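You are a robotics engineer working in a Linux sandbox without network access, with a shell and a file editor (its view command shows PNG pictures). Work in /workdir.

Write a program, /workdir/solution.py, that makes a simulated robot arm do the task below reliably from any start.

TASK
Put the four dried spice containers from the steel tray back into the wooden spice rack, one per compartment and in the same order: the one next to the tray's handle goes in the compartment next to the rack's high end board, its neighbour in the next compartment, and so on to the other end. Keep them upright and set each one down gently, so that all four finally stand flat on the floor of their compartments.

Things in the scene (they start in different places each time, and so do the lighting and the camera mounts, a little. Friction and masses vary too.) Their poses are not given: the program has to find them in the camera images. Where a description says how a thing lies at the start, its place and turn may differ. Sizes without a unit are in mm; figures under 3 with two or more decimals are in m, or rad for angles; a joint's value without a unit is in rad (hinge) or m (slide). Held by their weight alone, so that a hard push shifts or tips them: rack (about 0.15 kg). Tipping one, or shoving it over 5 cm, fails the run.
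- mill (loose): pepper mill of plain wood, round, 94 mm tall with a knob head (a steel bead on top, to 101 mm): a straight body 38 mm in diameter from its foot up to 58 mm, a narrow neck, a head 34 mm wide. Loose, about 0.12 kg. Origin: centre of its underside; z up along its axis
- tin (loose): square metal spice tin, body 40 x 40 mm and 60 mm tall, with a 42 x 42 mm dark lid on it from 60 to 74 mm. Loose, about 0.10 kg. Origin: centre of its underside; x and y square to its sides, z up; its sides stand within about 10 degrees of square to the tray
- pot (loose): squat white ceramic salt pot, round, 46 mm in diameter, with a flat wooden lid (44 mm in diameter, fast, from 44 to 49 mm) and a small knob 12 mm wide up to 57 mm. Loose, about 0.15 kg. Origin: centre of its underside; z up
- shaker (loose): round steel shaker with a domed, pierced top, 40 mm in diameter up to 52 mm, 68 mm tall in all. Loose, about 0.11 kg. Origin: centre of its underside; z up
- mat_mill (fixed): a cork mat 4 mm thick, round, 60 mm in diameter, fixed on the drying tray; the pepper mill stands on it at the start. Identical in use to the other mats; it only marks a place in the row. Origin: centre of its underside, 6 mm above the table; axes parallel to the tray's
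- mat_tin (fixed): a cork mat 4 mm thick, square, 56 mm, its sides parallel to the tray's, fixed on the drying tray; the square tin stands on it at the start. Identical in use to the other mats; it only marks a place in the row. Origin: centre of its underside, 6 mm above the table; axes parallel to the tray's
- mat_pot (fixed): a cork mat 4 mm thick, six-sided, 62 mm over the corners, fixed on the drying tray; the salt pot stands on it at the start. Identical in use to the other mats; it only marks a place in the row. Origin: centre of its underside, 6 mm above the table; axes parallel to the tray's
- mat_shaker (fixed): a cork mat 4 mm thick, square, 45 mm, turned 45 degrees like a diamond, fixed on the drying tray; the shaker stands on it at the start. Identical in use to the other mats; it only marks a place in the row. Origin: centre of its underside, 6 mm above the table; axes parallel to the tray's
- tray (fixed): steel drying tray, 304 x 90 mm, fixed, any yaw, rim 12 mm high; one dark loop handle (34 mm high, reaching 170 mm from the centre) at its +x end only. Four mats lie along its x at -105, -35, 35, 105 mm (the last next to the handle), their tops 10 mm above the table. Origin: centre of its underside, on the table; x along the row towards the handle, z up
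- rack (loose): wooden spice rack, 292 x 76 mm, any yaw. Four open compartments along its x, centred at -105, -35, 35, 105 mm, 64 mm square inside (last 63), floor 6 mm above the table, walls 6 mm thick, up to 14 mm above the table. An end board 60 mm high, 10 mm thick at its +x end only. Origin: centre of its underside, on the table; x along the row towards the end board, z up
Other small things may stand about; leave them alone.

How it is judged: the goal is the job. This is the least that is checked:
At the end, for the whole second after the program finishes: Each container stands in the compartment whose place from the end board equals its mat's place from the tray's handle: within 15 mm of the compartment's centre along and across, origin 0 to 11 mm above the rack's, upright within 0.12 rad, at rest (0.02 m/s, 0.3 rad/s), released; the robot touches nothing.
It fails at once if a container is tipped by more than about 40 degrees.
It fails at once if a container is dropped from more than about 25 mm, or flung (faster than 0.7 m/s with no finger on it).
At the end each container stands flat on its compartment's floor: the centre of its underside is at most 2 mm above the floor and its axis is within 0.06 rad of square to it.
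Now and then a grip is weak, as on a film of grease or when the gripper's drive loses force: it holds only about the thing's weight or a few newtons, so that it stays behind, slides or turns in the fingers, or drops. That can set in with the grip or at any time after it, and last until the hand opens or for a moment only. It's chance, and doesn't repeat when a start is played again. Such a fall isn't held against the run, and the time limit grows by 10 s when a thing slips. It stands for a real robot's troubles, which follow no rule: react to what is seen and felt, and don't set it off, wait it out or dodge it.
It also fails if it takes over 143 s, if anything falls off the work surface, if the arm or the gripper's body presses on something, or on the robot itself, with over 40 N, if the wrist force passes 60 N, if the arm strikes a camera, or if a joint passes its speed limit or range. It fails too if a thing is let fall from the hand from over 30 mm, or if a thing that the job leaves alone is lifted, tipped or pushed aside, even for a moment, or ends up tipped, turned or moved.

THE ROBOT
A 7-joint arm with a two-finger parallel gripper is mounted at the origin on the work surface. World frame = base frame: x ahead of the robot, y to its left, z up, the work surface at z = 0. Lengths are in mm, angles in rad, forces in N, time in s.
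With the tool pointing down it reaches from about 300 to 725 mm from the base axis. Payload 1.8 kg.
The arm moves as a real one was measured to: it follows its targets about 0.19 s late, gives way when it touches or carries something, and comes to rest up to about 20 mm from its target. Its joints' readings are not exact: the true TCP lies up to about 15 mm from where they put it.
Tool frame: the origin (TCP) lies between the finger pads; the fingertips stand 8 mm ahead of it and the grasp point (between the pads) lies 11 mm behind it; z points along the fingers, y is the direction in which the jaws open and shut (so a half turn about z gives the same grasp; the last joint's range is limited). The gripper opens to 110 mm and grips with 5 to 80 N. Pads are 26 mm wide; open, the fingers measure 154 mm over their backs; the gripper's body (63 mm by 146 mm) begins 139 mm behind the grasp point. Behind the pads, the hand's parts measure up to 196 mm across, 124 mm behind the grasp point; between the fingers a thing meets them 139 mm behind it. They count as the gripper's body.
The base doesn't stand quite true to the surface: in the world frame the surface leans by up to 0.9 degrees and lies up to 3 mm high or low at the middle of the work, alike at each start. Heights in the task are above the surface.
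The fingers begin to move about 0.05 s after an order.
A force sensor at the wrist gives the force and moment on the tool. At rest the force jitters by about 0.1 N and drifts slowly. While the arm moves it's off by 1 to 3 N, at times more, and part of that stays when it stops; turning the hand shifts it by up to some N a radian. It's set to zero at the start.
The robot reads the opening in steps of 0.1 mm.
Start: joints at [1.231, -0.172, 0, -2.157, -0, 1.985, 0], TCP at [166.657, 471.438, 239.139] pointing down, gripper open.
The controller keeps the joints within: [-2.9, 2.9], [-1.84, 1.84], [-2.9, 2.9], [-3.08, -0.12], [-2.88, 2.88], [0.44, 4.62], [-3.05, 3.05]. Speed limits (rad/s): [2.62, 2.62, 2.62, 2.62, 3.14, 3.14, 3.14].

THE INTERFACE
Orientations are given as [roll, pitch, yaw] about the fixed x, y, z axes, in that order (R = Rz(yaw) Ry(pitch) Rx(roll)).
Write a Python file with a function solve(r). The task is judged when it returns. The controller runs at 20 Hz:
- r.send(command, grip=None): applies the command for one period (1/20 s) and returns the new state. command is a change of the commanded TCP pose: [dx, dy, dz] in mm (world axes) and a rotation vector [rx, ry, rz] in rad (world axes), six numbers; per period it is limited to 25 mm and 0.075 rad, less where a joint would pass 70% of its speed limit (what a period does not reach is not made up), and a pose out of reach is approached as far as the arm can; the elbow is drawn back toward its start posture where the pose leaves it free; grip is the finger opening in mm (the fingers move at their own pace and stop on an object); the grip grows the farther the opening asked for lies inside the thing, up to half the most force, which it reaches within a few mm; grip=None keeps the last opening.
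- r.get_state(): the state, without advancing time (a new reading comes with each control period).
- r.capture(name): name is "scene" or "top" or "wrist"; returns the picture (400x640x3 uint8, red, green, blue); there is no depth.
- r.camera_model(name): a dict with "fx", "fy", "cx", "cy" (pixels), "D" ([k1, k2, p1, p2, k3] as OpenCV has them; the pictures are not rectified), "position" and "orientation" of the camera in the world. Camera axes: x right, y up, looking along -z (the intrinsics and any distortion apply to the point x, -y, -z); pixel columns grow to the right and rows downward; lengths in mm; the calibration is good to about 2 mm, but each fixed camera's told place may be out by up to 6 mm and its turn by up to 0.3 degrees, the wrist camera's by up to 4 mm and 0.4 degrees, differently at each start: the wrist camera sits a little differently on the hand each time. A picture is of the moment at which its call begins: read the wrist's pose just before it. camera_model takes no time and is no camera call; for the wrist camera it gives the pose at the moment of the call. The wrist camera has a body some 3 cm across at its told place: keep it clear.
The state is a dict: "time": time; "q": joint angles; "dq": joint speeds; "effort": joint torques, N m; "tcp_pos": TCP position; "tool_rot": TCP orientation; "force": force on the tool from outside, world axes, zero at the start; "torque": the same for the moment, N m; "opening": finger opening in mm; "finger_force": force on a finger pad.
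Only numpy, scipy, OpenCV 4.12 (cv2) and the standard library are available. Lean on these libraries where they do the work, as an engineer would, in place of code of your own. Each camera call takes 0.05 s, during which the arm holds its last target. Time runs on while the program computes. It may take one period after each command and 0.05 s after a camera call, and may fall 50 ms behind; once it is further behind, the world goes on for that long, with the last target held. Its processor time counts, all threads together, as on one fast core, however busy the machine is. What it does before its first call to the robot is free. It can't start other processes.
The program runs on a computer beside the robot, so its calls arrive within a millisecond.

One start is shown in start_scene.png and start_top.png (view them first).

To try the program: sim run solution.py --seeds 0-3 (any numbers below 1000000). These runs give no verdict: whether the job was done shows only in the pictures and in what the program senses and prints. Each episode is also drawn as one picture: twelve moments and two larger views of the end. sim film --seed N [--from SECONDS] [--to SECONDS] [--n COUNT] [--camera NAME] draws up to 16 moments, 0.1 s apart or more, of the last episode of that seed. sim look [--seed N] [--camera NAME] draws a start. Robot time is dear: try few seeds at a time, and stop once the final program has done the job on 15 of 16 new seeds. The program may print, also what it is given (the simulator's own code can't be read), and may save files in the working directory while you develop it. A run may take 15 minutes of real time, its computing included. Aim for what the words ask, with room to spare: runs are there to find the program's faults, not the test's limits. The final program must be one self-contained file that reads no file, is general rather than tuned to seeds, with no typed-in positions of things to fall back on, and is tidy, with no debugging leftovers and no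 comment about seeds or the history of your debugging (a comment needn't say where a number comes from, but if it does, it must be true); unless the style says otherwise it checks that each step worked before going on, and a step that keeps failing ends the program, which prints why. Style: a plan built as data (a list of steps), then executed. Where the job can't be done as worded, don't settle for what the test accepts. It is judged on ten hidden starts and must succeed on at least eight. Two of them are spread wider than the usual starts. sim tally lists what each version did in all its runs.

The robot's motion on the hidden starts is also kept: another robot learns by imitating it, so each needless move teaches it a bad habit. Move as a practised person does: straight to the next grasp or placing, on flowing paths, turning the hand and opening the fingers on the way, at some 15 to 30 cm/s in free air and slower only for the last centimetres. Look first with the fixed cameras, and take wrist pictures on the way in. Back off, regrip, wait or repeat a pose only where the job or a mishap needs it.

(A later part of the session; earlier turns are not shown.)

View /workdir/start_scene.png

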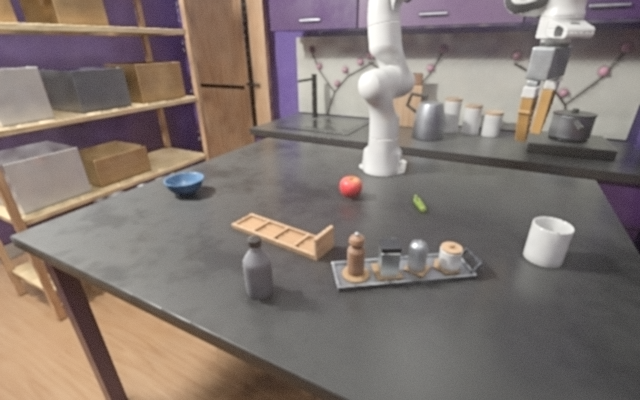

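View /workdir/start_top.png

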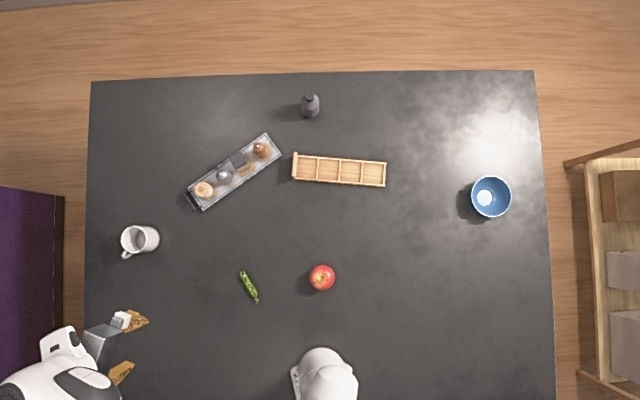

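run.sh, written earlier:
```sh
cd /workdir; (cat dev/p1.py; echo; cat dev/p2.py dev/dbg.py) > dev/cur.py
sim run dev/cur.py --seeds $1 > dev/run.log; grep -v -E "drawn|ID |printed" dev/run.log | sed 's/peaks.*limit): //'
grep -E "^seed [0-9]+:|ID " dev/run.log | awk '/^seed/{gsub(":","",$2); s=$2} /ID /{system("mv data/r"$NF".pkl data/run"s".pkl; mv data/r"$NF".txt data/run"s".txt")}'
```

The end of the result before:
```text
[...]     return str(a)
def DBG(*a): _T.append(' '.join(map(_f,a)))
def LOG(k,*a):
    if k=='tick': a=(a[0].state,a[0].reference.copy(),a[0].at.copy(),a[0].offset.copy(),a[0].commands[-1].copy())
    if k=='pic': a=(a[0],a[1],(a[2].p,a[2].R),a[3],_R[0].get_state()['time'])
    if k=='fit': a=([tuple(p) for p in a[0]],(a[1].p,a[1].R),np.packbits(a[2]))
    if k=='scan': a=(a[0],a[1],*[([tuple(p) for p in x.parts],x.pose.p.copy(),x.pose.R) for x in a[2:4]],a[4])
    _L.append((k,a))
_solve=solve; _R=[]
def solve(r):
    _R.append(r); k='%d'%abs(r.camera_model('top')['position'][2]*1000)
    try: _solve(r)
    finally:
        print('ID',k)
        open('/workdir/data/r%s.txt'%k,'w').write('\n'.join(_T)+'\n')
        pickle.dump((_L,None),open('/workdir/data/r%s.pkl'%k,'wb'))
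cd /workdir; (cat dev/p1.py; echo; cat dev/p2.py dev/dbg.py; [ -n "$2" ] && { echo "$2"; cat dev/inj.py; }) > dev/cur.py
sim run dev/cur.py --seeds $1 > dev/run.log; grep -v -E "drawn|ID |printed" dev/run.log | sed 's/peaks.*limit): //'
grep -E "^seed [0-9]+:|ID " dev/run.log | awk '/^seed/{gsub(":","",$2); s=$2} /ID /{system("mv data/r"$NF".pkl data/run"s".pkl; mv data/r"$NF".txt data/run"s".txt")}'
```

```bash
cd /workdir; grep -v "    down" data/run16.txt | tail -50; echo ------; grep -v "    down" data/run11.txt | tail -40; echo -----; grep -v "    down" data/run0.txt | tail -8; echo ----;  grep -v "    down" data/run21.txt | tail -14; cat dev/inj.py; ls dev
```

```text
calib 0.69 [1.7 1.9 0.88]
rack 0.43
tray 1.11 [0.2, 0.52]
order [0.0, 0.02, 1.0, 1.0] [122, 254] [131, 209]
[('pick', 'pot'), ('place', 'pot'), ('pick', 'tin'), ('place', 'tin'), ('pick', 'shaker'), ('place', 'shaker'), ('pick', 'mill'), ('place', 'mill'), ('withdraw', None)] -0.96 -0.92
arch 0.15 top 242.11 gate 90.46 cross 0.00 3.21 fall 1.92 1.98
  fix 3.29 0.81 [18.7 -4.5 7.4] 0.00 [-0.00 0.00] z 7.41
  fix 3.79 0.79 [-1.8 0.35 -1.1] 0.01 [-0.00 0.01] z 6.32
  item pot 0.75 [-3.9 2.9 10.0] 0.00
  fix 4.14 0.80 [-0.86 1.9 -0.96] 0.00 [-0.01 0.01] z 5.37
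  item pot 0.78 [-3.1 3.4 10.0] -0.00
  fix 4.64 0.79 [-0.24 1.8 -0.30] 0.00 [-0.01 0.01] z 5.06
  item pot 0.72 [-3.0 3.2 10.0] -0.00
  at grasp 4.79 [-2.2 -1.2 3.1 -0.01 0.02 -0.02]
  gripped 5.14 43.01 39.84 [-1.0 0.17 -2.3 -0.01 0.01 -0.01]
  hold 0.75 1.10 24.69 [0.40 -0.59 24.7]
arch 5.14 top 76.89 gate 56.88 cross 0.35 1.15 fall 1.09 0.59
  held pot 5.79 0.75 0.73 4.00 
  held pot 6.34 0.74 0.73 4.00 
INJECT 6.34 [534.6 64.7 85.7]
MISHAP 6.54 the pot has slipped out of the fingers
arch 6.54 top 140.06 gate 88.06 cross 0.00 0.30 fall 0.84 0.00
arch 7.64 top 155.06 gate 39.31 cross 0.00 0.45 fall 0.37 0.00
  fix 8.39 0.62 [4.2 -0.59 0.21] -0.01 [-0.01 0.01] z 5.28
  fix 8.39 0.14 [21.9 -2.4 -5.0] -0.02 [-0.00 -0.00] z 0.30
  cands [(0.82, False, [571.0, 135.0, 11.0]), (0.46, False, [639.0, 176.0, 5.0]), (0.44, False, [616.0, 152.0, 5.0]), (0.43, False, [611.0, 198.0, 5.0]), (0.42, False, [508.0, 245.0, 5.0]), (0.41, False, [565.0, 199.0, 11.0]), (0.41, False, [553.0, 210.0, 5.0]), (0.41, False, [505.0, 242.0, 11.0])]
  scan 0.82 [14.8 25.2 6.2] False
  grasp -1.05 0.00
arch 8.39 top 159.06 gate 88.55 cross 0.00 0.46 fall 0.28 1.33
  fix 10.75 0.20 [18.5 15.6 1.6] -0.00 [-0.00 -0.00] z 6.92
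  fix 11.20 0.15 [7.0 35.4 5.7] -0.03 [-0.00 -0.00] z 11.02
  item pot 0.82 [-4.3 0.37 6.0] -2.22
  fix 11.95 0.11 [-3.3 -33.2 0.70] 0.02 [0.00 -0.00] z 5.98
  item pot 0.77 [-2.8 0.22 6.0] -2.22
  fix 12.15 0.13 [-15.4 -15.1 3.0] 0.00 [-0.00 0.00] z 8.25
  item pot 0.76 [-1.9 -0.09 6.0] -2.22
  at grasp 12.30 [-0.21 -1.0 2.9 -0.00 0.02 -0.00]
  gripped 12.65 42.75 39.98 [0.14 0.10 -0.82 -0.00 0.02 -0.00]
  hold 0.74 0.27 26.17 [-0.43 -0.54 26.2]
arch 12.65 top 74.26 gate 57.47 cross 0.35 0.31 fall 0.53 0.55
  held pot 12.75 0.74 0.75 4.00 
  fix 12.75 0.00 [-27.0 27.0 0.00] 0.00 [-0.00 -0.00] z 5.28
------
order [0.0, 0.0, 0.98, 0.98] [130, 252] [181, 242]
[('pick', 'tin'), ('place', 'tin'), ('pick', 'pot'), ('place', 'pot'), ('pick', 'mill'), ('place', 'mill'), ('pick', 'shaker'), ('place', 'shaker'), ('withdraw', None)] 0.18 0.82
arch 0.15 top 242.10 gate 106.67 cross 0.00 2.51 fall 1.34 1.95
  fix 2.74 0.65 [22.1 -7.4 12.0] -0.00 [-0.00 0.00] z 12.02
  fix 3.19 0.77 [-2.7 0.50 -2.6] 0.01 [-0.01 0.00] z 9.41
  item tin 0.69 [2.1 -3.1 10.0] 0.12
  fix 3.54 0.80 [-3.0 2.4 -2.4] 0.01 [-0.01 0.00] z 7.04
  item tin 0.73 [0.14 -2.7 10.0] 0.15
  fix 4.14 0.79 [-1.8 1.9 -1.4] 0.00 [-0.01 -0.00] z 5.61
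  item tin 0.65 [-0.08 -3.2 10.0] 0.15
  at grasp 4.29 [-0.48 -3.3 1.7 -0.02 0.01 -0.00]
  gripped 4.64 39.55 39.98 [-0.21 -0.37 -2.1 -0.01 0.01 0.00]
  hold 0.60 1.05 27.92 [-0.53 -2.4 27.9]
arch 4.64 top 91.52 gate 61.00 cross 0.35 1.46 fall 1.31 0.67
  held tin 5.29 0.75 0.68 4.00 
INJECT 5.79 [462.9 -5.3 94.3]
  held tin 5.94 0.44 0.47 6.00 
  held tin 6.09 0.14 0.30 14.00 
  fix 6.09 0.81 [16.2 -9.2 -2.1] 0.01 [-0.01 0.01] z 3.53
MISHAP 6.09 the tin has slipped out of the fingers
arch 6.09 top 138.53 gate 97.53 cross 0.00 0.30 fall 0.62 0.00
arch 6.99 top 153.53 gate 39.86 cross 0.00 0.45 fall 0.37 0.00
  fix 7.74 0.77 [-2.7 -10.2 -1.6] -0.00 [-0.02 0.00] z 3.99
  fix 7.74 0.84 [-0.79 -2.5 -0.22] -0.01 [-0.01 0.02] z 3.31
  cands [(0.85, True, [441.0, -76.0, 12.0]), (0.85, True, [441.0, -76.0, 12.0]), (0.82, True, [442.0, -77.0, 13.0]), (0.76, True, [440.0, -73.0, 17.0]), (0.75, True, [379.0, -115.0, 12.0]), (0.75, True, [378.0, -115.0, 12.0]), (0.73, True, [391.0, -107.0, 13.0]), (0.71, True, [378.0, -113.0, 14.0])]
  scan 0.85 [-13.5 -4.2 8.5] True
  grasp 0.55 -0.40
arch 7.74 top 157.53 gate 98.95 cross 0.00 0.49 fall 0.28 1.49
  item tin 0.88 [336.4 -76.3 8.8] -2.55
  item tin 0.87 [335.7 -72.8 10.1] -2.55
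  item tin 0.80 [335.5 -69.4 6.8] -2.53
  at grasp 14.82 [3.8 -4.3 -1.9 0.01 0.00 0.00]
  gripped 15.18 38.14 40.31 [4.5 -0.23 -1.3 0.01 0.00 0.01]
arch 15.18 top 88.16 gate 60.22 cross 0.50 3.16 fall 3.25 0.69
arch 20.23 top 118.41 gate 101.57 cross 0.00 0.30 fall 0.97 0.00
arch 21.48 top 182.97 gate 170.30 cross 0.26 1.33 fall 1.35 0.63
  fix 23.82 0.69 [-0.44 2.5 0.01] -0.00 [-0.02 0.00] z 4.00
  fix 23.82 0.83 [0.10 2.0 -0.09] 0.01 [-0.02 0.02] z 3.22
  cands [(0.53, True, [260.0, -34.0, 20.0]), (0.53, True, [261.0, -36.0, 19.0]), (0.51, True, [333.0, -25.0, 21.0]), (0.5, True, [334.0, -16.0, 23.0]), (0.49, True, [269.0, -44.0, 12.0]), (0.49, True, [258.0, -27.0, 17.0]), (0.49, True, [259.0, -27.0, 25.0]), (0.49, False, [379.0, -103.0, 3.0])]
  scan 0.53 [-112.2 53.6 16.9] True
-----
INJECT 6.25 [602.4 16.7 123.4]
  held pot 6.40 0.69 0.69 4.00 
MISHAP 6.50 the pot has slipped out of the fingers
arch 6.50 top 155.70 gate 39.88 cross 0.00 0.41 fall 0.52 0.00
  fix 7.35 0.78 [-2.3 -5.8 -1.4] -0.00 [-0.02 0.01] z 4.28
  fix 7.35 0.72 [9.3 -12.1 -0.96] 0.01 [-0.00 0.01] z 3.32
  cands [(0.67, True, [565.0, -10.0, 26.0]), (0.56, True, [556.0, -14.0, 14.0]), (0.49, False, [628.0, 89.0, 14.0]), (0.45, True, [548.0, -17.0, 14.0]), (0.41, True, [568.0, 4.0, 14.0]), (0.34, False, [547.0, -163.0, 9.0]), (0.33, False, [544.0, -183.0, 9.0]), (0.32, False, [551.0, -180.0, 9.0])]
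  scan 0.67 [-29.2 27.3 19.9] True
----
  hold 0.61 0.65 27.35 [0.99 -0.84 27.3]
arch 4.99 top 92.55 gate 61.97 cross 0.35 1.41 fall 1.26 0.67
  held shaker 5.64 0.64 0.57 4.00 
INJECT 6.14 [486.2 -72.2 95.0]
  held shaker 6.29 0.55 0.54 4.00 
  held shaker 6.39 0.19 0.21 44.00 
  fix 6.39 0.82 [1.2 -13.4 -3.6] 0.02 [-0.01 0.01] z 3.62
MISHAP 6.44 the shaker has slipped out of the fingers
arch 6.44 top 138.62 gate 91.62 cross 0.00 0.30 fall 0.64 0.00
arch 7.34 top 153.62 gate 41.40 cross 0.00 0.42 fall 0.37 0.00
  fix 8.09 0.77 [-4.3 -9.3 -1.1] -0.01 [-0.02 -0.00] z 6.11
  fix 8.09 0.83 [-1.4 -3.5 -0.77] -0.00 [-0.01 0.01] z 2.85
  cands [(0.59, True, [293.0, -55.0, 18.0]), (0.59, True, [288.0, -53.0, 18.0]), (0.59, True, [317.0, 4.0, 23.0]), (0.59, True, [290.0, -57.0, 27.0]), (0.58, True, [312.0, 9.0, 15.0]), (0.58, True, [289.0, -57.0, 26.0]), (0.58, True, [311.0, 8.0, 19.0]), (0.58, True, [270.0, -47.0, 23.0])]
  scan 0.59 [-173.8 84.1 14.9] True
class _Inj:
    def __init__(s,r): s.r=r; s.n=0; s.was=False; s.p=None; s.until=-1; s.done=False; s.k=int(abs(r.camera_model('top')['position'][2]*1000))
    def __getattr__(s,k): return getattr(s.r,k)
    def send(s,c,g=None):
        st=s.r.get_state(); held=st['finger_force']>30
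        if held and not s.was and st['time']>s.until+1: s.n+=1; s.p=st['tcp_pos']; s.w=st['opening']+2.8; s.t=st['time']
        s.was=held
        if s.n==_NTH and not s.done and held:
            d=np.linalg.norm((st['tcp_pos']-s.p)[:2])
            if _MODE=='stay' and st['time']>s.t+.1: s.done=True; s.until=st['time']+3
            if _MODE=='drop' and d>_DIST: s.done=True; s.until=st['time']+.2; DBG('INJECT',st['time'],st['tcp_pos'])
        if st['time']<s.until and g is not None:
            if g>s.w+9 and _MODE=='stay': s.until=st['time']
            else: g=s.w+(0.2 if _MODE=='stay' else 3)
        return s.mod(s.r.send(c,g))
    def get_state(s): return s.mod(s.r.get_state())
    def mod(s,st):
        if _MODE=='stay' and st['time']<=s.until: st=dict(st,finger_force=_FF)
        return st
_s2=solve
def solve(r): _s2(_Inj(r))
cur.py
dbg.py
det0.py
dyn.py
ed.py
ex1.py
ff.py
ff2.py
ff3.py
ff4.py
ff5.py
fir.py
geo.py
grab.log
grab.py
inj.py
last.py
mont.py
p1.py
p2.py
plot.py
run.log
run.sh
shape.py
shape2.py
show.py
sum.py
t1.py
t2.py
t3.py
t5.py
t6.py
ts.py
v1.py
v2.py
viz.py
weak.py
z.py
```

```bash
cd /workdir; cat dev/show.py; python3 dev/show.py 16 8 12.8
```

View /workdir/pics/a.png

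```text
import sys,pickle; sys.path.insert(0,'/workdir/dev')
from p1 import *
from viz import overlay
L,end=pickle.load(open(f'/workdir/data/run{sys.argv[1]}.pkl','rb')); t0,t1=map(float,sys.argv[2:4])
ims=[];cur=None;pics=[]
for k,a in L:
    if k=='pic': pics.append((a,[]))
    if k=='fit': pics[-1][1].append(a)
for (im,m,tool,o,t),fits in pics:
    if not t0<=t<=t1: continue
    v=View(im,m); k=2
    big=cv2.resize(im,None,fx=k,fy=k,interpolation=cv2.INTER_CUBIC)
    for j,(parts,p,b) in enumerate(fits):
        pose=Pose(*p); l=v.outline([Part(*q) for q in parts],pose,np.unpackbits(b).reshape(400,640),3)
        for u in np.rint((v.project(pose(l.points))+.5)*k-.5).astype(int): big[u[1]:u[1]+2,u[0]:u[0]+2]=[(0,255,0),(0,0,255),(255,0,0)][j%3]
    big=big[40:660,470:870].copy(); cv2.putText(big,'%.2f'%t,(5,25),0,.8,(255,255,0),2); ims.append(big)
ims=ims[:15]; n=5
while len(ims)%n: ims.append(0*ims[0])
cv2.imwrite('/workdir/pics/a.png',np.vstack([np.hstack(ims[i:i+n]) for i in range(0,len(ims),n)])[...,::-1])
```

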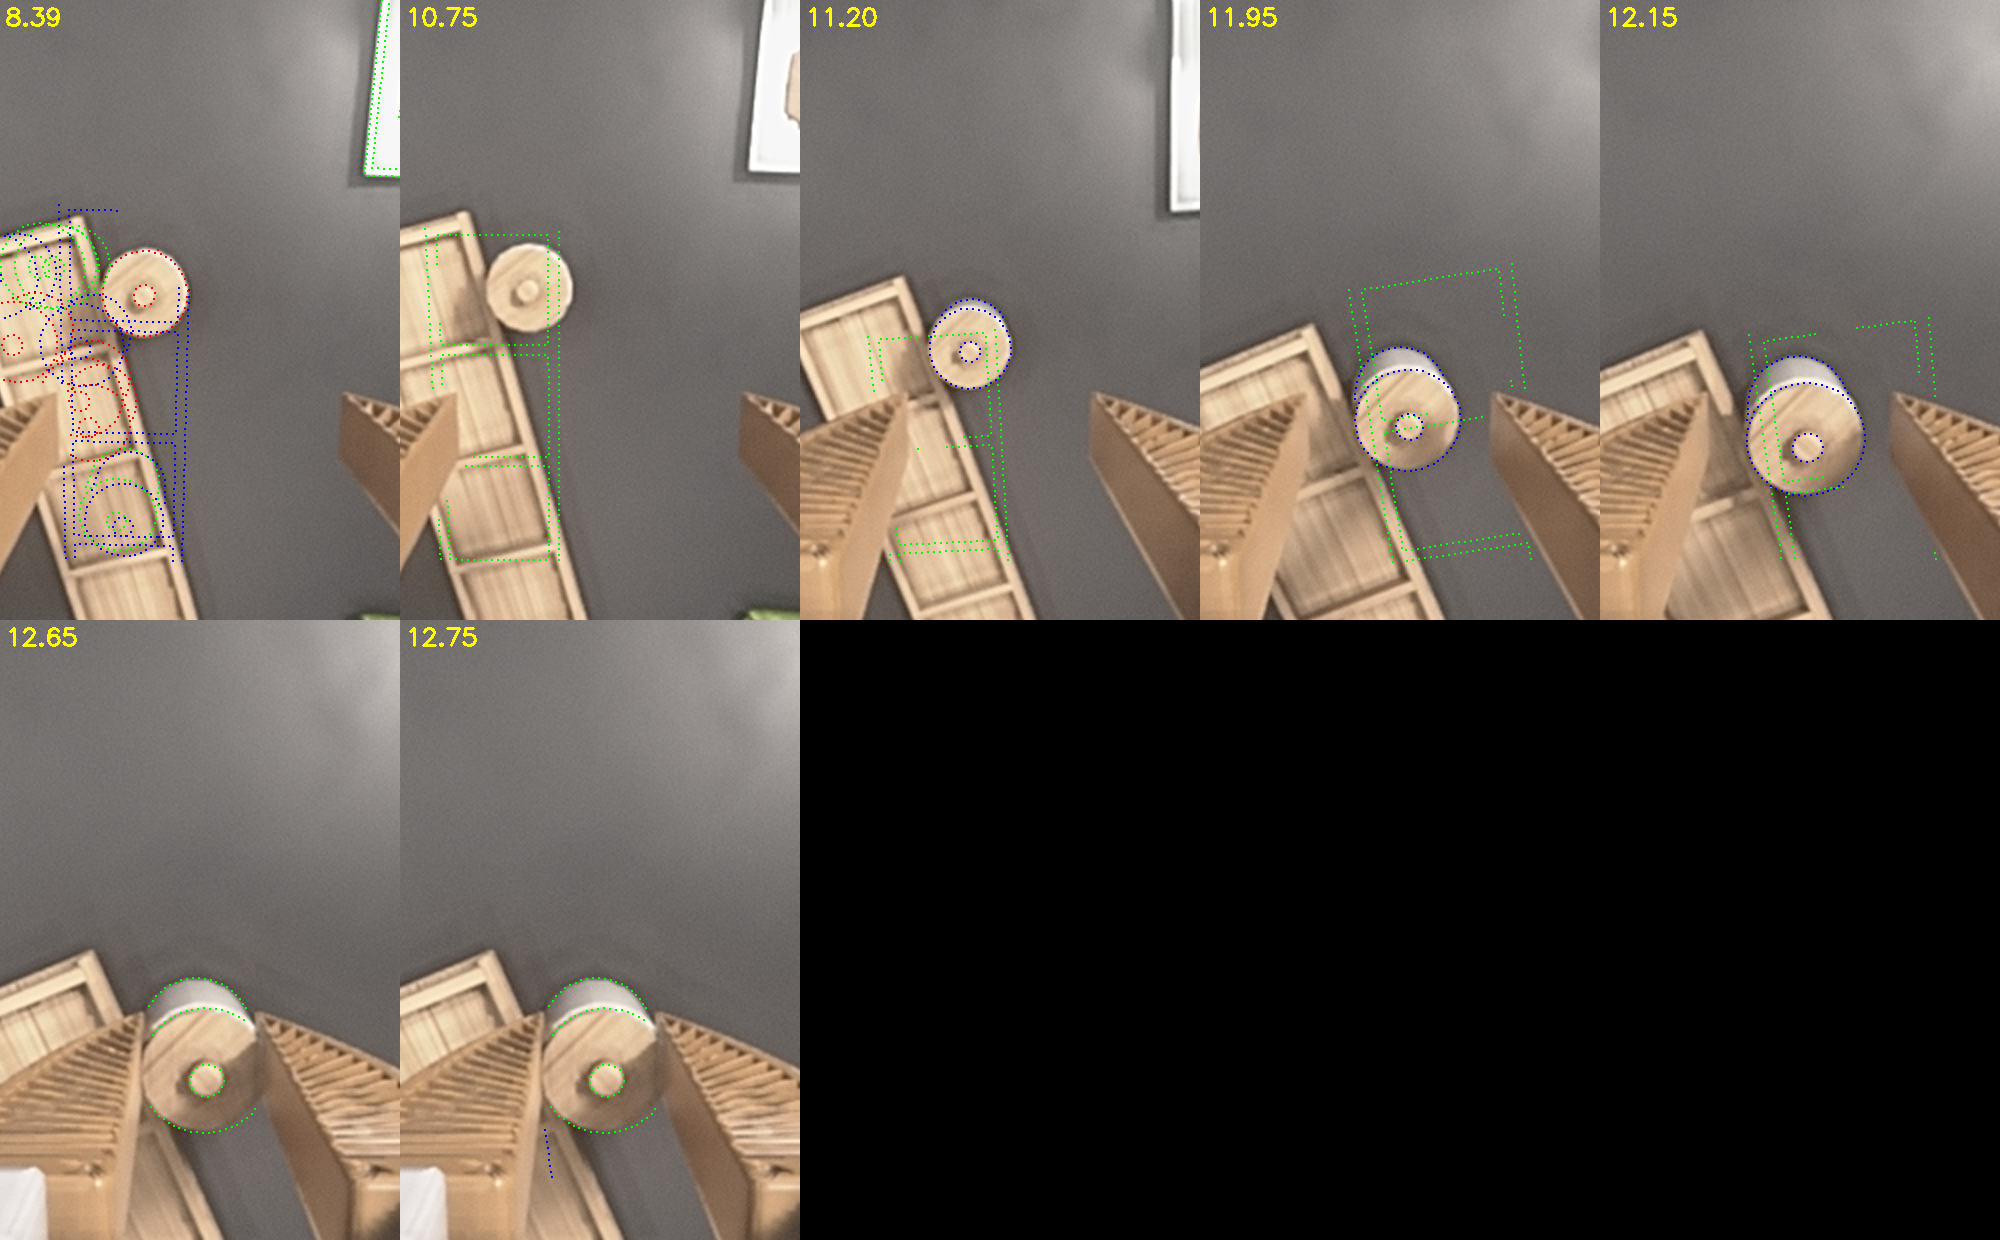

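```bash
cd /workdir; cat > /tmp/e.py <<'EOF'
import sys; sys.path.insert(0,'dev')
from ed import F
f=F('dev/p2.py')
f.rep('''        """Fit the tray or the rack to a wrist picture, if enough of it shows."""''',
'''        """Fit the tray or the rack to a wrist picture, if enough of it shows; False if it is not where it was."""''')
f.rep('''.points) < 35:
            return
''','''.points) < 35:
            return True
''')
f.rep('''            self.table.pose.p[2] = pose.p[2]

''','''            self.table.pose.p[2] = pose.p[2]
        return score > FITS

    def see_knocked_rack(self, view, tool):
        """Search widely for the rack, which a falling container may have shifted and turned."""
        old, blocked = self.rack.pose, self._covered(view, tool, self.rack, self.rack.pose)
        _, self.rack.pose = max((view.search(RACK, old @ level(0, 0, yaw=yaw), nudge_grid(48, 3), blocked, 9, 2)
                                 for yaw in np.arange(-0.5, 0.51, 0.04)), key=lambda fit: fit[0])
        self.rack.seen = False
        if not self.see_fixture(self.rack, view, tool):
            raise Failure("the rack has been knocked away")

''')
f.rep('''        for fixture in (self.tray, self.rack):
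            self.see_fixture(fixture, view, tool)
        LOG''','''        self.see_fixture(self.tray, view, tool)
        if not self.see_fixture(self.rack, view, tool):
            self.see_knocked_rack(view, tool)
        LOG''')
f.rep('''        fine, coarse = nudge_grid(15, 1.5)''','''
        def doubt(pose):
            middle = pose((0, 0, kind.height / 2))[:2]
            on_clutter = (np.linalg.norm(self.clutter - middle, axis=1) < 12).any()
            return 0.5 * colour_mismatch(view, kind, pose) + on_clutter + np.linalg.norm(middle - around[:2]) / 1500

        fine, coarse = nudge_grid(15, 1.5)''')
f.s=f.s.replace("fits.append((score - 0.5 * colour_mismatch(view, kind, pose), pose))","fits.append((score - doubt(pose), pose))")
f.rep('''            options = [(heading + k * np.pi, lean * (-1) ** k) for k in range(-2, 3) for lean in (0.8, 0.6, 0.4)]''',
'''            options = [(heading + k * np.pi, lean * (-1) ** k) for k in range(-2, 3) for lean in (0.8, 0.6, 0.4, 0)]''')
f.rep('''        for item.hand_yaw, item.hand_lean in options:
            goal = self.grasp_goal(item)
            room = elbow_room(goal[None], spheres, columns)[0]
            if comfortable(goal) and room > 0:
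                merits[item.hand_yaw, item.hand_lean] = (min(room, 20) + 10 * abs(item.hand_lean)
                                                         - 3 * abs(item.hand_yaw - self.rack.hand_yaw))
''','''        for yaw, lean in options:
            item.hand_yaw, item.hand_lean = yaw, lean
            goal = self.grasp_goal(item)
            room = elbow_room(goal[None], spheres, columns)[0]
            if comfortable(goal) and room > 0:
                merits[yaw, lean] = min(room, 20) + 30 * np.sqrt(abs(lean)) - 3 * abs(yaw - self.rack.hand_yaw)
''')
f.rep('''        """The nearest tool vector that stands the held container on bare table, with the hand leaning."""
        at = self.arm.reference
        spots = [spot for spot in nudge_grid(240, 40)[:, :3] + (*at[:2], self.table.pose.p[2])
''','''        """The nearest tool vector that stands the held container on bare table, with the hand leaning.

        One that was too hemmed in for a leaning grasp is only laid there, to be grasped anew.
        """
        at, height = self.arm.reference, self.table.pose.p[2] + (0 if item.hand_lean else item.kind.width / 2)
        spots = [spot for spot in nudge_grid(240, 40)[:, :3] + (*at[:2], height)
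''')
f.rep('''            deque(self.lower(target, look), 0)''','''            finish(self.lower(target, look))''')
f.rep('''deque(self.lower(target, creep_from=10), 0)''','''finish(self.lower(target, creep_from=10))''')
f.rep('''deque(self.lower(goal.copy, lift_off=70), 0)''','''finish(self.lower(goal.copy, lift_off=70))''')
f.rep('''class Job:
''','''def finish(motion):
    """Run a motion that yields every period to its end."""
    for _ in motion:
        pass


class Job:
''')
f.rep('''            if left < 0.1:
                DBG('    down', arm.state['time'], arm.at[2] - target()[2], push, arm.at[:2] - target()[:2])
''','''            DBG('    down', arm.state['time'], arm.at[2] - target()[2], push, arm.at[:2] - target()[:2]) if left < 0.1 else 0
''')
i=f.s.index('def solve(r):')
f.s=f.s[:i]+'''def execute(job, steps):
    """Work through the steps. A step may call for others, and a mishap puts its remedy first."""
    tries = Counter()
    while steps:
        step = steps[0]
        tries[step] += 1
        if tries[step] > TRIES:
            raise Failure(f"step '{step.action}' keeps failing for the {step.item.name}")
        try:
            steps = (getattr(job, step.action)(step.item) or []) + steps[1:]
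        except Mishap as mishap:
            print(mishap)
            DBG('MISHAP', job.arm.state['time'], mishap)
            remedy = [Step(action, mishap.item) for action in ["find"] * mishap.lost + ["pick", "place"]]
            steps = remedy + [later for later in steps if later.item is not mishap.item]


def solve(r):
    try:
        job = Job(r)
        execute(job, job.plan())
        print("all four containers stand in the rack")
    except Failure as failure:
        print("stopped:", failure)

'''
f.rep('''        order = min(permutations(self.items), key=cost)
''','''        order = min(permutations(self.items), key=cost)
        DBG([(a, s.name) for s in order for a in ('pick', 'place')], self.tray.hand_yaw, self.rack.hand_yaw)
''')
f.save()
f=F('dev/p1.py'); f.rep('Counter, deque, namedtuple','Counter, namedtuple'); f.rep('''DARK, False)]



''','''DARK, False)]

'''); f.save()
EOF
cat dev/ed.py; python3 /tmp/e.py; grep -n "step.item.name" dev/p2.py
```

```text
class F:
    def __init__(s,p): s.p=p; s.t=open(p).read()
    def rep(s,a,b):
        assert a in s.t,a
        s.t=s.t.replace(a,b)
    def cut(s,a,b,new):
        i=s.t.index(a); j=s.t.index(b,i); s.t=s.t[:i]+new+s.t[j:]
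    def save(s): open(s.p,'w').write(s.t)
Traceback (most recent call last):
  File "/tmp/e.py", line 39, in <module>
    f.s=f.s.replace("fits.append((score - 0.5 * colour_mismatch(view, kind, pose), pose))","fits.append((score - doubt(pose), pose))")
        ^^^
AttributeError: 'F' object has no attribute 's'
```

```bash
cd /workdir; sed -i 's/f\.s=f\.s/f.t=f.t/; s/i=f\.s\./i=f.t./; s/ for the {step.item.name}"/"/' /tmp/e.py; python3 /tmp/e.py && bash dev/run.sh 11,21,0,16 "_MODE='drop';_NTH=1;_DIST=100"; for s in 11 21 0 16; do echo == $s; grep -E "MISHAP|scan|grasp -?[0-9]|INJ|cands" data/run$s.txt | grep -v "at grasp"; done
```

```text
seed 11: ran (136.75 s, 16.35 s of it while the program computed)
  {'wrist_N': 3.26, 'joint_speed': 0.7}
    the tin has slipped out of the fingers
    the tin is not between the fingers
    the tin is not between the fingers
    the tin is not between the fingers
    the tin is not between the fingers
    stopped: step 'find' keeps failing
seed 21: ran (59.76 s, 9.36 s of it while the program computed)
  {'wrist_N': 38.54, 'joint_speed': 0.6}
    the shaker has slipped out of the fingers
    the shaker or something beside it is in the way of the fingers
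    all four containers stand in the rack
seed 0: ran (62.55 s, 7.05 s of it while the program computed)
  {'wrist_N': 8.22, 'joint_speed': 0.69}
    the pot has slipped out of the fingers
    all four containers stand in the rack
seed 16: ran (41.81 s, 2.56 s of it while the program computed)
  {'wrist_N': 8.76, 'joint_speed': 0.24}
    the pot has slipped out of the fingers
    the shaker slips in the fingers
    all four containers stand in the rack
4 run
== 11
INJECT 5.71 [462.8 -5.4 94.3]
MISHAP 6.01 the tin has slipped out of the fingers
  cands [(0.82, True, [440.0, -76.0, 12.0]), (0.81, True, [440.0, -76.0, 12.0]), (0.81, True, [441.0, -76.0, 15.0]), (0.77, True, [442.0, -78.0, 13.0]), (0.71, True, [378.0, -116.0, 12.0]), (0.71, True, [378.0, -116.0, 12.0]), (0.71, True, [379.0, -116.0, 15.0]), (0.69, True, [390.0, -108.0, 13.0])]
  scan 0.82 [-14.4 -3.8 8.9] True
  grasp 0.56 -0.40
  cands [(0.48, False, [587.0, -174.0, -1.0]), (0.42, True, [598.0, -194.0, 25.0]), (0.4, True, [596.0, -191.0, 32.0]), (0.39, True, [568.0, -127.0, 24.0]), (0.38, True, [568.0, -126.0, 32.0]), (0.36, False, [577.0, -154.0, -1.0]), (0.26, False, [641.0, -15.0, 5.0]), (0.23, False, [631.0, -21.0, 5.0])]
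  scan 0.48 [1.8 -15.0 -4.2] False
  grasp 0.42 0.00
MISHAP 48.08 the tin is not between the fingers
  cands [(0.53, False, [586.0, -177.0, -3.0]), (0.41, True, [600.0, -191.0, 27.0]), (0.41, True, [601.0, -192.0, 23.0]), (0.39, True, [560.0, -130.0, 27.0]), (0.38, True, [561.0, -130.0, 19.0]), (0.33, True, [604.0, -192.0, 21.0]), (0.31, True, [555.0, -137.0, 25.0]), (0.29, False, [543.0, -189.0, -3.0])]
  scan 0.53 [0.18 -1.6 -2.2] False
  grasp 0.59 0.00
MISHAP 77.00 the tin is not between the fingers
  cands [(0.55, False, [585.0, -174.0, -4.0]), (0.47, True, [600.0, -189.0, 30.0]), (0.46, True, [600.0, -190.0, 29.0]), (0.43, True, [599.0, -190.0, 29.0]), (0.39, True, [560.0, -128.0, 25.0]), (0.39, True, [562.0, -127.0, 29.0]), (0.39, True, [560.0, -128.0, 28.0]), (0.35, True, [600.0, -187.0, 29.0])]
  scan 0.55 [-1.2 1.7 -1.2] False
  grasp 0.58 0.00
MISHAP 106.24 the tin is not between the fingers
  cands [(0.56, False, [586.0, -173.0, -5.0]), (0.46, True, [600.0, -189.0, 30.0]), (0.45, True, [600.0, -189.0, 30.0]), (0.42, True, [561.0, -127.0, 28.0]), (0.41, True, [561.0, -127.0, 28.0]), (0.36, True, [602.0, -188.0, 29.0]), (0.35, True, [595.0, -191.0, 29.0]), (0.33, True, [565.0, -124.0, 29.0])]
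  scan 0.56 [-0.76 1.0 -0.42] False
  grasp 0.58 0.00
MISHAP 135.38 the tin is not between the fingers
== 21
INJECT 6.17 [486.1 -72.3 95.0]
MISHAP 6.47 the shaker has slipped out of the fingers
  cands [(0.56, True, [466.0, -142.0, 10.0]), (0.56, True, [466.0, -142.0, 10.0]), (0.54, True, [450.0, -152.0, 10.0]), (0.52, True, [431.0, -85.0, 11.0]), (0.51, True, [431.0, -85.0, 11.0]), (0.51, True, [431.0, -87.0, 10.0]), (0.51, True, [422.0, -92.0, 14.0]), (0.49, True, [418.0, -96.0, 10.0])]
  scan 0.56 [0.06 -3.5 6.3] True
  grasp -1.00 -0.40
MISHAP 13.94 the shaker or something beside it is in the way of the fingers
  cands [(0.59, True, [459.0, -141.0, 12.0]), (0.58, True, [478.0, -131.0, 12.0]), (0.55, True, [443.0, -74.0, 17.0]), (0.54, True, [431.0, -83.0, 12.0]), (0.49, True, [432.0, -84.0, 28.0]), (0.47, True, [450.0, -79.0, 12.0]), (0.47, True, [453.0, -78.0, 12.0]), (0.46, True, [424.0, -96.0, 12.0])]
  scan 0.59 [7.6 -34.2 9.6] True
  grasp -1.10 -0.40
  cands [(0.51, False, [423.0, 83.0, 8.0]), (0.51, True, [374.0, 65.0, 16.0]), (0.5, True, [436.0, 83.0, 16.0]), (0.4, True, [519.0, -30.0, 36.0]), (0.39, True, [565.0, -71.0, 28.0]), (0.39, True, [543.0, -27.0, 40.0]), (0.37, False, [506.0, -20.0, 8.0]), (0.37, True, [542.0, -28.0, 26.0])]
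  scan 0.51 [13.9 -2.4 3.8] False
  grasp 0.80 0.00
== 0
INJECT 6.21 [602.4 16.7 123.4]
MISHAP 6.46 the pot has slipped out of the fingers
  cands [(0.62, True, [562.0, -8.0, 22.0]), (0.61, True, [563.0, -7.0, 22.0]), (0.59, True, [560.0, -10.0, 19.0]), (0.41, True, [552.0, -12.0, 14.0]), (0.39, False, [628.0, 89.0, 14.0]), (0.36, True, [568.0, 9.0, 18.0]), (0.24, False, [544.0, -181.0, 9.0]), (0.24, False, [547.0, -162.0, 9.0])]
  scan 0.62 [-32.1 29.1 16.4] True
  grasp 2.39 0
  cands [(0.73, True, [547.0, -30.0, 28.0]), (0.43, True, [536.0, -31.0, 15.0]), (0.41, True, [527.0, -32.0, 14.0]), (0.41, True, [561.0, -14.0, 27.0]), (0.41, True, [555.0, -23.0, 15.0]), (0.34, False, [618.0, 89.0, 12.0]), (0.32, True, [507.0, 61.0, 14.0]), (0.32, True, [563.0, -8.0, 26.0])]
  scan 0.73 [-1.2 -5.2 24.3] True
  grasp 2.05 0.40
  cands [(0.83, False, [467.0, -36.0, 3.0]), (0.23, True, [496.0, -96.0, 14.0]), (0.21, True, [631.0, 60.0, 35.0]), (0.21, True, [466.0, 28.0, 38.0]), (0.2, True, [583.0, 103.0, 23.0]), (0.19, True, [532.0, 80.0, 39.0]), (0.14, False, [550.0, -162.0, 9.0]), (0.14, True, [573.0, 117.0, 23.0])]
  scan 0.83 [15.9 -8.3 -0.06] False
  grasp 1.31 0.00
== 16
INJECT 6.34 [534.6 64.7 85.7]
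MISHAP 6.54 the pot has slipped out of the fingers
  cands [(0.71, False, [571.0, 136.0, 4.0]), (0.38, False, [616.0, 149.0, 10.0]), (0.35, False, [621.0, 156.0, 10.0]), (0.33, False, [637.0, 175.0, 10.0]), (0.3, False, [579.0, 160.0, 10.0]), (0.25, False, [629.0, 181.0, 10.0]), (0.25, False, [573.0, 187.0, 10.0]), (0.22, False, [509.0, 242.0, 10.0])]
  scan 0.71 [14.7 26.1 -1.1] False
  grasp -1.05 0.00
MISHAP 26.21 the shaker slips in the fingers
```

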